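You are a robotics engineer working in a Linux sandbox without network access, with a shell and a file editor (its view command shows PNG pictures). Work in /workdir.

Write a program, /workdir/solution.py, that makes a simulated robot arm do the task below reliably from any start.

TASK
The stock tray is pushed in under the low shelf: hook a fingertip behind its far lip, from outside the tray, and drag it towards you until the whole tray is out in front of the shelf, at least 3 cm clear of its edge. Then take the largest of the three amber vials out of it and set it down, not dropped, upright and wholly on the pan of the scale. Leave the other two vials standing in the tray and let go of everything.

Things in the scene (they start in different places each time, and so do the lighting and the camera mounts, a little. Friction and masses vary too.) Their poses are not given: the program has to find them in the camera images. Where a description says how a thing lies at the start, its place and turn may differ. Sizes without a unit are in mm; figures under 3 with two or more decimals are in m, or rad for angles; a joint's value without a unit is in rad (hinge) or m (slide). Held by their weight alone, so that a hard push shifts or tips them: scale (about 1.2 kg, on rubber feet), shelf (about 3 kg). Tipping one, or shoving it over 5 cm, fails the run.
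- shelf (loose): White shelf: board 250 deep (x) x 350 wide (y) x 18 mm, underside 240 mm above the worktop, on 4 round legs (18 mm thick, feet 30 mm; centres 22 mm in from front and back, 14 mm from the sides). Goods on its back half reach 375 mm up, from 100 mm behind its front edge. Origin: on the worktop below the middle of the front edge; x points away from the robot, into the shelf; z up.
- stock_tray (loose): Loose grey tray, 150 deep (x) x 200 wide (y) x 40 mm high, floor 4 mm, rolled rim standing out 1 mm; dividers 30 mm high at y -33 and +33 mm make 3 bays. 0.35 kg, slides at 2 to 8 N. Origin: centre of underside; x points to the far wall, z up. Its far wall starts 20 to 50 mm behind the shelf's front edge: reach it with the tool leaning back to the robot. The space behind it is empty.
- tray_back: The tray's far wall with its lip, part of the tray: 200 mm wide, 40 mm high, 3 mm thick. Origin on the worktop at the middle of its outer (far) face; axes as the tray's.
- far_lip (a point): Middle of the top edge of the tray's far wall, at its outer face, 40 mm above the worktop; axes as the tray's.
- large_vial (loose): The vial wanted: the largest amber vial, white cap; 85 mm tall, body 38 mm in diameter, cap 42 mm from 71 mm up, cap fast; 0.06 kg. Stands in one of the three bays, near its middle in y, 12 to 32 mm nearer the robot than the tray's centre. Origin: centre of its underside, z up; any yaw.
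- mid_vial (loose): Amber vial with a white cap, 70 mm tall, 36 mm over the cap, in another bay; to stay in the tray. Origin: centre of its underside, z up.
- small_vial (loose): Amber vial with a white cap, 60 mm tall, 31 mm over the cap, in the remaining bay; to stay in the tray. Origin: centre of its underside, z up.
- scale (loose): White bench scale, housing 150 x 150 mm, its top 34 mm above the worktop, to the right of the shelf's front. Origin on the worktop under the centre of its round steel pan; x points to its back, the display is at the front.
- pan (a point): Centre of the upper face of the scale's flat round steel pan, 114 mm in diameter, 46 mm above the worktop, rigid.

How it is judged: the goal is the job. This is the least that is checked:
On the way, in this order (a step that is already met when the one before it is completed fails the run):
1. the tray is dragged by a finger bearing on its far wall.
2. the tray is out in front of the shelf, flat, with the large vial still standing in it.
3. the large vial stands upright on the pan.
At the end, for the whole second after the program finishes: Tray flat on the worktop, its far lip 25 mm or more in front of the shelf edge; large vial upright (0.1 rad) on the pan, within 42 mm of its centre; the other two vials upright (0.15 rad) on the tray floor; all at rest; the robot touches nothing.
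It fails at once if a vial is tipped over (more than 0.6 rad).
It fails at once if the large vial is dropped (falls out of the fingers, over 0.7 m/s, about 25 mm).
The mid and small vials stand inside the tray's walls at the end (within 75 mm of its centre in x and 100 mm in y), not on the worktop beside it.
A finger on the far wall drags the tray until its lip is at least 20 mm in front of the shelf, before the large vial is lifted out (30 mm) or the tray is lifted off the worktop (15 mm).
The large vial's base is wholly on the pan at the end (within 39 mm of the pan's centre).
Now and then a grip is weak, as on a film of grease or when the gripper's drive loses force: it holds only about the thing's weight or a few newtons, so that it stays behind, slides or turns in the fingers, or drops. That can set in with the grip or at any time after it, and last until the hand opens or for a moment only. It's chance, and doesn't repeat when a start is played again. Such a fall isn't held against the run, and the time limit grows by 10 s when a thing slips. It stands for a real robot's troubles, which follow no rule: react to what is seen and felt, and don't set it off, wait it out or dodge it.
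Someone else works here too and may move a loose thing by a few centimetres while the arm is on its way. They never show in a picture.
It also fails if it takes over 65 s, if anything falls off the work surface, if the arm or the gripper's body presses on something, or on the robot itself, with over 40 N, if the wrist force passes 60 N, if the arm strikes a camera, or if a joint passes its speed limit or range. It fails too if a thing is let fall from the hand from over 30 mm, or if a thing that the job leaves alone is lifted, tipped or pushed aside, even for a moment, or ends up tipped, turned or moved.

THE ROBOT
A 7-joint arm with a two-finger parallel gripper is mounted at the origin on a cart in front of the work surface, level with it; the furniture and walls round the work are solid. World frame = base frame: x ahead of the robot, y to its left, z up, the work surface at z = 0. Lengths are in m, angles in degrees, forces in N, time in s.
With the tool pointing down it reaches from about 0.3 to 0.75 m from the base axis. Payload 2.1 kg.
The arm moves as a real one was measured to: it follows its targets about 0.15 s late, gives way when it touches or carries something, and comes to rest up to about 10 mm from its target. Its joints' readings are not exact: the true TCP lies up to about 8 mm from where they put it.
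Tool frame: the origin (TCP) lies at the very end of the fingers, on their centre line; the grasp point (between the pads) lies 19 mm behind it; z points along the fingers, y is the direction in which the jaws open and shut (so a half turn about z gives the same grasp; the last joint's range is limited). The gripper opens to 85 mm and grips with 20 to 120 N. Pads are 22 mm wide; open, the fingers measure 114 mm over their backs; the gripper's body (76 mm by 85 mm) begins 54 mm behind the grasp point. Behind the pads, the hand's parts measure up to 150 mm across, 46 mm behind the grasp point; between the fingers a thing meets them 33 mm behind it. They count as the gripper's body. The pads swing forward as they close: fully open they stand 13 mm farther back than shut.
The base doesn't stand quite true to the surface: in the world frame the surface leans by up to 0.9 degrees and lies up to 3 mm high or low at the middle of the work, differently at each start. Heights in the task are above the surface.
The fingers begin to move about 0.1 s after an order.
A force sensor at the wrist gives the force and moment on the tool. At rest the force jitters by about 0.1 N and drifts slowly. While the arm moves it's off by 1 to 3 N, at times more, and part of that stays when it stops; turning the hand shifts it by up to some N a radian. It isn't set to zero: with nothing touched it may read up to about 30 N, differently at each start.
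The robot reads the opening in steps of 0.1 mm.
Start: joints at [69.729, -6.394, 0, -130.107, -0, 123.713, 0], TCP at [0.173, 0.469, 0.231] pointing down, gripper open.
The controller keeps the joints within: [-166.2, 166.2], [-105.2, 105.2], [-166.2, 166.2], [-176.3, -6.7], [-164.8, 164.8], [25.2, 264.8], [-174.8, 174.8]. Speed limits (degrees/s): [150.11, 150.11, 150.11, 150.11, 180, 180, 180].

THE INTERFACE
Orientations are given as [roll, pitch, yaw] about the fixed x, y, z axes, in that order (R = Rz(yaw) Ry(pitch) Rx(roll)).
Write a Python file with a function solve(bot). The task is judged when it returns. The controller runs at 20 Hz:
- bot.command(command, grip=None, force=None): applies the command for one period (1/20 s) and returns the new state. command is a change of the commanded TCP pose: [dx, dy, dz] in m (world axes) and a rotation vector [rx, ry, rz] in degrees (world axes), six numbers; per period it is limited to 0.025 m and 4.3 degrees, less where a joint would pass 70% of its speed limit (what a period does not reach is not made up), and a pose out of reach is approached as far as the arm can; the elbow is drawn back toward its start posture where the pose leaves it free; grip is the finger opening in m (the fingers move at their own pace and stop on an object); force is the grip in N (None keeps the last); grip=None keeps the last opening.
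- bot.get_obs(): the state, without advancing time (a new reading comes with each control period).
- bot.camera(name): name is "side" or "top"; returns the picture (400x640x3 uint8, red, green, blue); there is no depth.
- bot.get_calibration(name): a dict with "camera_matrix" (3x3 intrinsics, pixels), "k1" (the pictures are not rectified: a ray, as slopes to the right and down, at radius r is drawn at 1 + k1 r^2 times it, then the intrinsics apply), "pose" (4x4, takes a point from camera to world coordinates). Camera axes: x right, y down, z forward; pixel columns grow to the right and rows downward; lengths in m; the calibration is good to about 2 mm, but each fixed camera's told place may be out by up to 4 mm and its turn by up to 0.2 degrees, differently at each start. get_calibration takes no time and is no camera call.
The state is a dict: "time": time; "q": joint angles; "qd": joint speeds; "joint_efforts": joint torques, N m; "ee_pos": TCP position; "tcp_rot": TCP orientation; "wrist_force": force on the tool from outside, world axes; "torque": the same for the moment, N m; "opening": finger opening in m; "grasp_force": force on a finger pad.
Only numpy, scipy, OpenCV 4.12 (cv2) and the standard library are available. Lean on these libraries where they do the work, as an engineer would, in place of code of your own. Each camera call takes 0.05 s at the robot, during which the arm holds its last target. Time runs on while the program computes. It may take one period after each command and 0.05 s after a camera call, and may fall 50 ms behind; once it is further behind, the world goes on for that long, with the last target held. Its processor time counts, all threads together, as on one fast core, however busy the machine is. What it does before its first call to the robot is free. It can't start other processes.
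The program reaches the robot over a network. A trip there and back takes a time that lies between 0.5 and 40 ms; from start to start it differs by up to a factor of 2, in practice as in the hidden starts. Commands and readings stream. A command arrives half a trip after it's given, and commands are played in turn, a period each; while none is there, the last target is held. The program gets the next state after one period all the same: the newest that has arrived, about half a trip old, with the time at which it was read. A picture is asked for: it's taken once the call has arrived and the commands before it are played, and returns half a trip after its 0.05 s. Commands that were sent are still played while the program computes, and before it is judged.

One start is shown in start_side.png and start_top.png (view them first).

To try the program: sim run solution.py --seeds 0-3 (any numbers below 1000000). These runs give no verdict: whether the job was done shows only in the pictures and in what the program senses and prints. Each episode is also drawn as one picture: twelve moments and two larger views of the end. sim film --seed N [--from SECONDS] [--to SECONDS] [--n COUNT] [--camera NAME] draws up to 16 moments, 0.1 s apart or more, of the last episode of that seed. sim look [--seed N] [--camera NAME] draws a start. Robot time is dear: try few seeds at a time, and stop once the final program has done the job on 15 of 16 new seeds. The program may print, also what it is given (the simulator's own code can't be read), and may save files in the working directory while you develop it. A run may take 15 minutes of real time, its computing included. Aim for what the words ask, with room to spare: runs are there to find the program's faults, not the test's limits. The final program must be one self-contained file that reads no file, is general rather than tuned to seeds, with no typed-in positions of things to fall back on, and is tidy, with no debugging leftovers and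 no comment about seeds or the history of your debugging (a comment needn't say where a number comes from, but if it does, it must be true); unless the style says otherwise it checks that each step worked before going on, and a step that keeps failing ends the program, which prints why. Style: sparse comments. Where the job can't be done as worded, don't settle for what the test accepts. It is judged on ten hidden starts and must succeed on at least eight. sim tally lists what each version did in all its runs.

View /workdir/start_side.png

View /workdir/start_top.png

```bash
cd /workdir; ls -la; sim --help; which python python3; python3 -V; nproc
```

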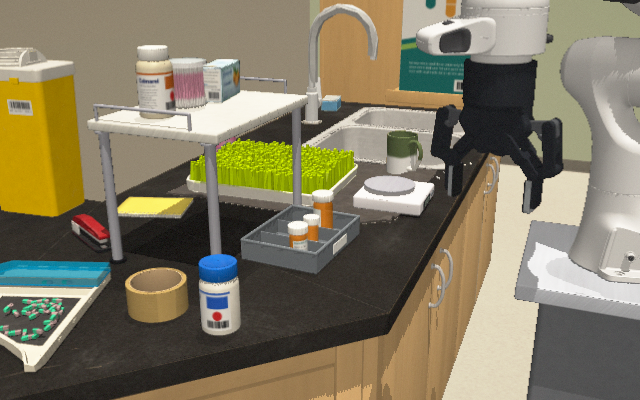

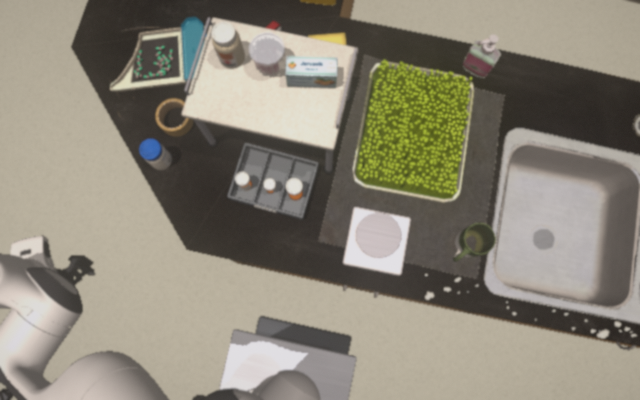

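```text
total 724
drwxr-xr-x  3 agent agent   4096 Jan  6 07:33 .
drwxr-xr-x 23 root  root    4096 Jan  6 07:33 ..
drwxr-xr-x  2 agent agent   4096 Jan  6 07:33 pics
-rw-r--r--  1 agent agent 414936 Jan  1  1970 start_side.png
-rw-r--r--  1 agent agent 307815 Jan  1  1970 start_top.png
usage: sim [-h] {run,look,film,tally} ...

positional arguments:
  {run,look,film,tally}

options:
  -h, --help            show this help message and exit
/bin/python
/bin/python3
Python 3.13.15
4
```

```bash
cd /workdir; sim run --help; sim look --help; sim film --help; sim tally; ls pics; python -c "import numpy,scipy,cv2;print(numpy.__version__,scipy.__version__,cv2.__version__)"; pip list 2>/dev/null
```

```text
usage: sim run [-h] [--seeds SEEDS] [--film] program

positional arguments:
  program

options:
  -h, --help     show this help message and exit
  --seeds SEEDS
  --film
usage: sim look [-h] [--seed SEED] [--camera CAMERA]

options:
  -h, --help       show this help message and exit
  --seed SEED
  --camera CAMERA
usage: sim film [-h] [--seed SEED] [--from START] [--to STOP] [--n N]
                [--camera CAMERA]

options:
  -h, --help       show this help message and exit
  --seed SEED
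  --from START
  --to STOP
  --n N
  --camera CAMERA
no runs yet
2.3.5 1.16.1 4.12.0
```

```bash
cd /workdir; for s in 0 1 2 3; do sim look --seed $s; done; ls -la pics
```

```text
picture: /workdir/pics/look_1.png
picture: /workdir/pics/look_2.png
picture: /workdir/pics/look_3.png
picture: /workdir/pics/look_4.png
total 1608
drwxr-xr-x 2 agent agent   4096 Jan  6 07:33 .
drwxr-xr-x 3 agent agent   4096 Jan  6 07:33 ..
-rw-r--r-- 1 agent agent 406259 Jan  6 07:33 look_1.png
-rw-r--r-- 1 agent agent 403155 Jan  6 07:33 look_2.png
-rw-r--r-- 1 agent agent 412644 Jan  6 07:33 look_3.png
-rw-r--r-- 1 agent agent 407316 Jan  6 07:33 look_4.png
```

View /workdir/pics/look_1.png

```bash
cd /workdir; mkdir -p data; cat > grab.py <<'E'
import numpy as np, pickle, time, os
def solve(bot):
    d={}
    for n in ("side","top"):
        d[n]=bot.camera(n); d[n+"_cal"]=bot.get_calibration(n)
    d['obs']=bot.get_obs()
    k=len(os.listdir('/workdir/data'))
    pickle.dump(d,open(f'/workdir/data/s{k}.pkl','wb'))
    print(k,d['side_cal'],d['top_cal'],d['obs'])
E
sim run grab.py --seeds 0-1
```

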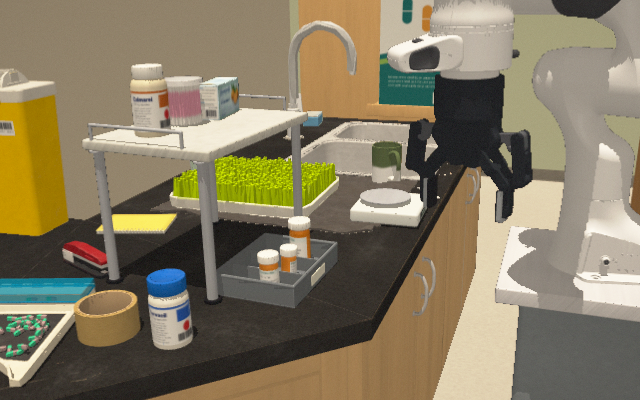

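```text
seed 0: ran (1.48 s)
  peaks (forces smoothed over 0.04 s; joint_speed as a share of its limit): {'wrist_N': 0.03, 'joint_speed': 0.0}
  printed:
    1 {'camera_matrix': array([[651.93823995,   0.        , 321.5181177 ],
           [  0.        , 651.93823995, 203.7029646 ],
           [  0.        ,   0.        ,   1.        ]]), 'k1': -0.012100403575358935, 'pose': array([[-0.94112464, -0.09400408,  0.32472704,  0.08031177],
           [-0.33760856,  0.31096148, -0.88843875,  1.19987163],
           [-0.01746073, -0.94576223, -0.32439009,  0.49614703],
           [ 0.        ,  0.        ,  0.        ,  1.        ]])} {'camera_matrix': array([[525.4272048 ,   0.        , 321.46336131],
           [  0.        , 525.4272048 , 197.87766818],
           [  0.        ,   0.        ,   1.        ]]), 'k1': -0.09256461837573167, 'pose': array([[ 0.00395736, -0.9817484 ,  0.19014315,  0.28256038],
           [-0.9983593 ,  0.00698292,  0.05683263, -0.03288268],
           [-0.05712309, -0.19005609, -0.98011001,  1.3503561 ],
           [ 0.        ,  0.        ,  0.        ,  1.        ]])} {'time': 0.1667, 'q': array([ 6.97316071e+01, -6.43868003e+00, -2.04377089e-04, -1.30162104e+02,
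            3.32093634e-04,  1.23705378e+02,  1.24485828e-03]), 'qd': array([ 0.08596867,  0.05528101,  0.11169101,  0.03192952,  0.00472201,
            0.02757314, -0.03492102]), 'joint_efforts': array([ -0.10704721, -26.91616883,  -0.16285197,  22.86392509,
             0.65232861,   2.4059724 ,  -0.03065012]), 'ee_pos': array([0.1730854 , 0.46870319, 0.23125729]), 'tcp_rot': array([-1.79999701e+02,  1.80458767e-02,  6.97299749e+01]), 'wrist_force': array([  3.81523728,   7.34169728, -12.23209627]), 'torque': array([ 0.17988903, -0.23504121, -0.08592213]), 'grasp_force': 0.0, 'opening': 0.085386}
seed 1: ran (1.48 s)
  peaks (forces smoothed over 0.04 s; joint_speed as a share of its limit): {'wrist_N': 0.02, 'joint_speed': 0.0}
  printed:
    0 {'camera_matrix': array([[651.93823995,   0.        , 321.5181177 ],
           [  0.        , 651.93823995, 203.7029646 ],
           [  0.        ,   0.        ,   1.        ]]), 'k1': -0.012100403575358935, 'pose': array([[-0.94667773, -0.11351579,  0.30152186,  0.10403243],
           [-0.32215707,  0.32186992, -0.89028904,  1.20959033],
           [ 0.00401105, -0.93995421, -0.341277  ,  0.51063552],
           [ 0.        ,  0.        ,  0.        ,  1.        ]])} {'camera_matrix': array([[525.4272048 ,   0.        , 321.46336131],
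           [  0.        , 525.4272048 , 197.87766818],
           [  0.        ,   0.        ,   1.        ]]), 'k1': -0.09256461837573167, 'pose': array([[-0.01975711, -0.98790437,  0.15380055,  0.30118438],
           [-0.99877679,  0.026476  ,  0.04176063, -0.03194645],
           [-0.04532753, -0.15278735, -0.98721904,  1.34794313],
           [ 0.        ,  0.        ,  0.        ,  1.        ]])} {'time': 0.1667, 'q': array([ 6.97304452e+01, -6.43403076e+00, -9.05169015e-04, -1.30162739e+02,
            5.81012514e-04,  1.23705638e+02,  1.39491318e-03]), 'qd': array([ 0.00641248, -0.03012111,  0.02724475, -0.04434929,  0.03033748,
            0.1188349 ,  0.04154959]), 'joint_efforts': array([-2.74774624e-01, -2.65798732e+01, -4.10807778e-01,  2.29710126e+01,
            6.41342849e-01,  2.45241313e+00, -2.40882927e-02]), 'ee_pos': array([0.17309567, 0.46868693, 0.23121212]), 'tcp_rot': array([-1.79999416e+02,  2.30699602e-02,  6.97278284e+01]), 'wrist_force': array([ 1.10966353, -6.82634837, -3.16852439]), 'torque': array([-0.08080021,  0.01647469, -0.07586915]), 'grasp_force': 0.0, 'opening': 0.085386}
2 run
```

```bash
cd /workdir; mv data/s1.pkl data/t0; mv data/s0.pkl data/s1.pkl; mv data/t0 data/s0.pkl; cat > grab.py <<'E'
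import numpy as np, pickle, time, os
def solve(bot):
    d={}
    for n in ("side","top"):
        d[n]=bot.camera(n); d[n+"_cal"]=bot.get_calibration(n)
    d['obs']=bot.get_obs()
    k=int(abs(d['top_cal']['pose'][0,3])*1e8)
    pickle.dump(d,open(f'/workdir/data/k{k}.pkl','wb'))
    print('KEY',k)
E
sim run grab.py --seeds 2-13 > log.txt; awk '/^seed/{s=$2;sub(":","",s)} /KEY/{print "mv data/k"$2".pkl data/s"s".pkl"}' log.txt | sh; ls data
cat > mont.py <<'E'
import pickle,cv2,numpy as np
T=[];S=[]
for i in range(12):
    d=pickle.load(open(f'data/s{i}.pkl','rb'))
    T.append(d['top'][0:320,120:480]);S.append(d['side'][30:350,60:480])
for n,L in(('top',T),('side',S)):
    cv2.imwrite(f'm_{n}.png',np.vstack([np.hstack(L[i*4:i*4+4]) for i in range(3)])[...,::-1])
E
python mont.py
```

View /workdir/m_top.png

View /workdir/m_side.png

```text
s0.pkl
s1.pkl
s10.pkl
s11.pkl
s12.pkl
s13.pkl
s2.pkl
s3.pkl
s4.pkl
s5.pkl
s6.pkl
s7.pkl
s8.pkl
s9.pkl
```

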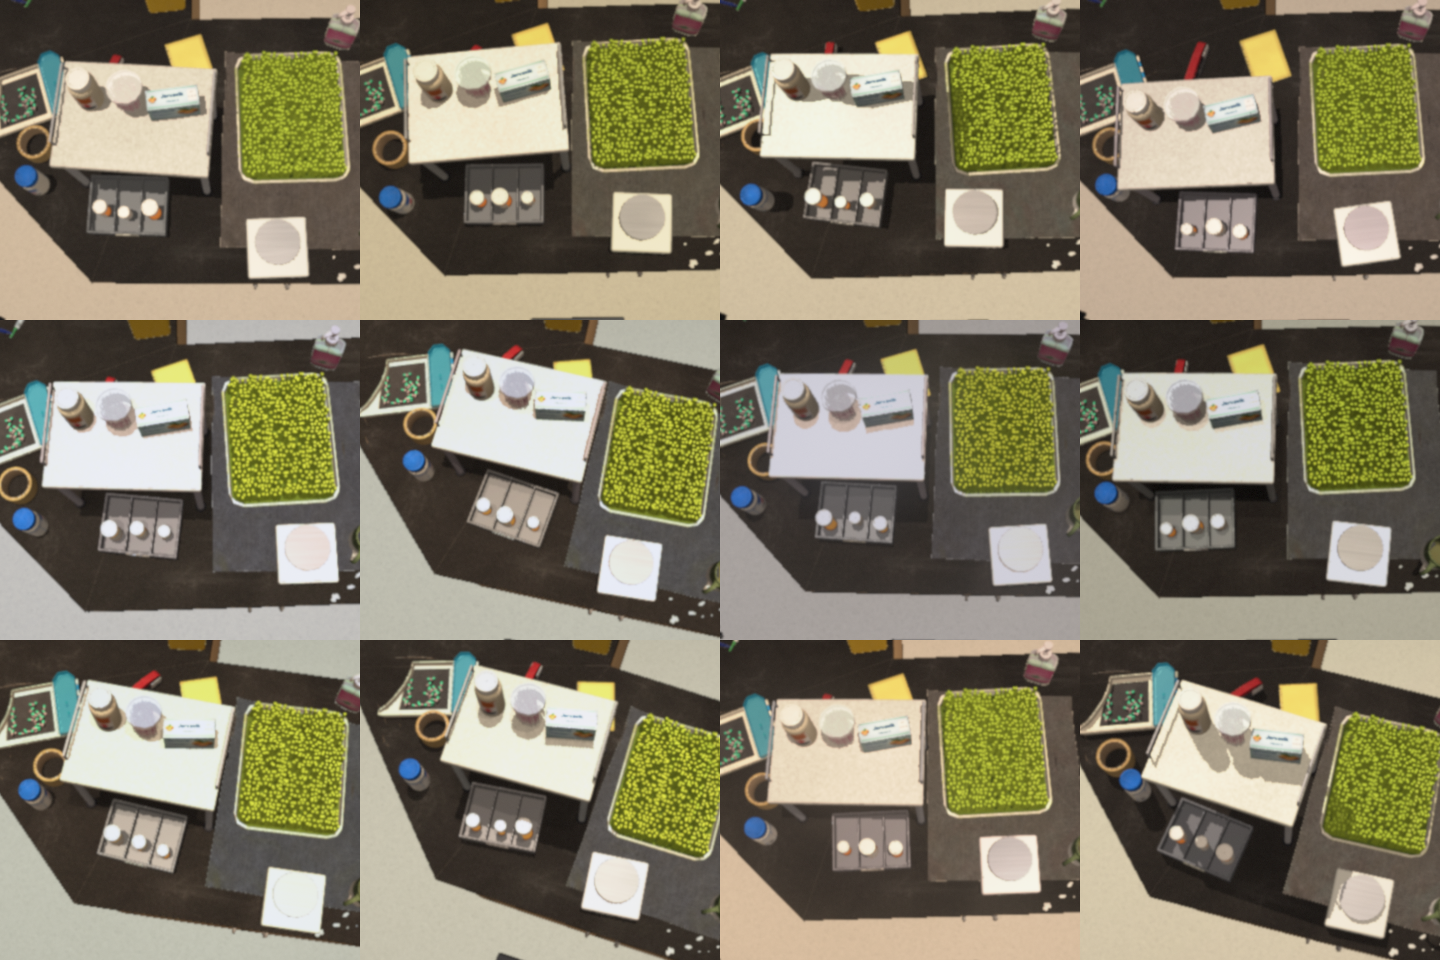

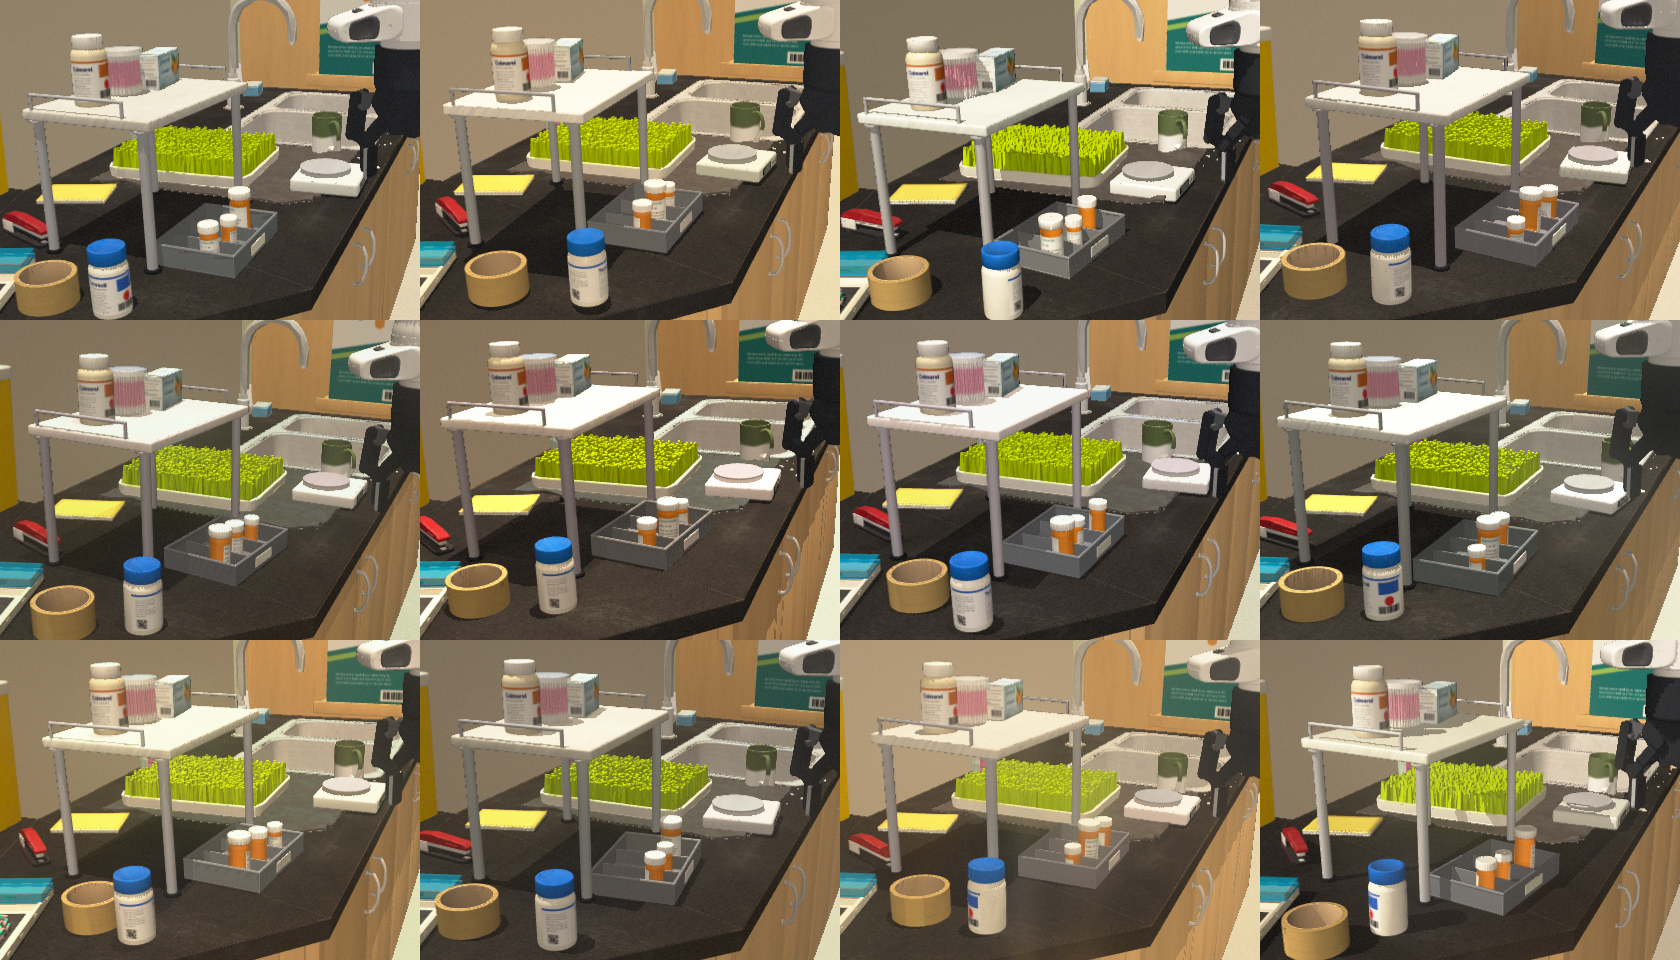

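```bash
cd /workdir; cat > util.py <<'E'
import pickle,cv2,numpy as np
def load(i): return pickle.load(open(f'data/s{i}.pkl','rb'))
def proj(cal,P):
    T=cal['pose'];K=cal['camera_matrix']
    c=(P-T[:3,3])@T[:3,:3]; s=c[...,:2]/c[...,2:]
    s=s*(1+cal['k1']*(s**2).sum(-1,keepdims=True))
    return s*[K[0,0],K[1,1]]+K[:2,2]
def ortho(img,cal,z,x0=.2,x1=.9,y0=-.45,y1=.4,r=.001):
    X,Y=np.meshgrid(np.arange(x1,x0,-r),np.arange(y1,y0,-r),indexing='ij')
    uv=proj(cal,np.dstack([X,Y,X*0+z])).astype(np.float32)
    return cv2.remap(img,uv[...,0],uv[...,1],cv2.INTER_CUBIC)
E
cat > o.py <<'E'
from util import *
L=[]
for i in (0,2,11,9):
    d=load(i);o=ortho(d['top'],d['top_cal'],.04)
    o=(255*(o/255.)**.7).astype(np.uint8)
    for x in np.arange(.3,.9,.1): cv2.putText(o,f'{x:.1f}',(0,int((.9-x)*1000)),0,.5,(255,0,0)); cv2.line(o,(0,int((.9-x)*1000)),(40,int((.9-x)*1000)),(255,0,0))
    for y in np.arange(-.4,.4,.1): cv2.putText(o,f'|{y:.1f}',(int((.4-y)*1000),695),0,.5,(255,0,0))
    L.append(o)
cv2.imwrite('o.png',np.vstack([np.hstack(L[:2]),np.hstack(L[2:])])[...,::-1])
d=load(0)
cv2.imwrite('z.png',cv2.resize(d['side'][0:300,300:640],None,fx=4,fy=4,interpolation=cv2.INTER_CUBIC)[...,::-1])
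E
python o.py
```

View /workdir/o.png

View /workdir/z.png

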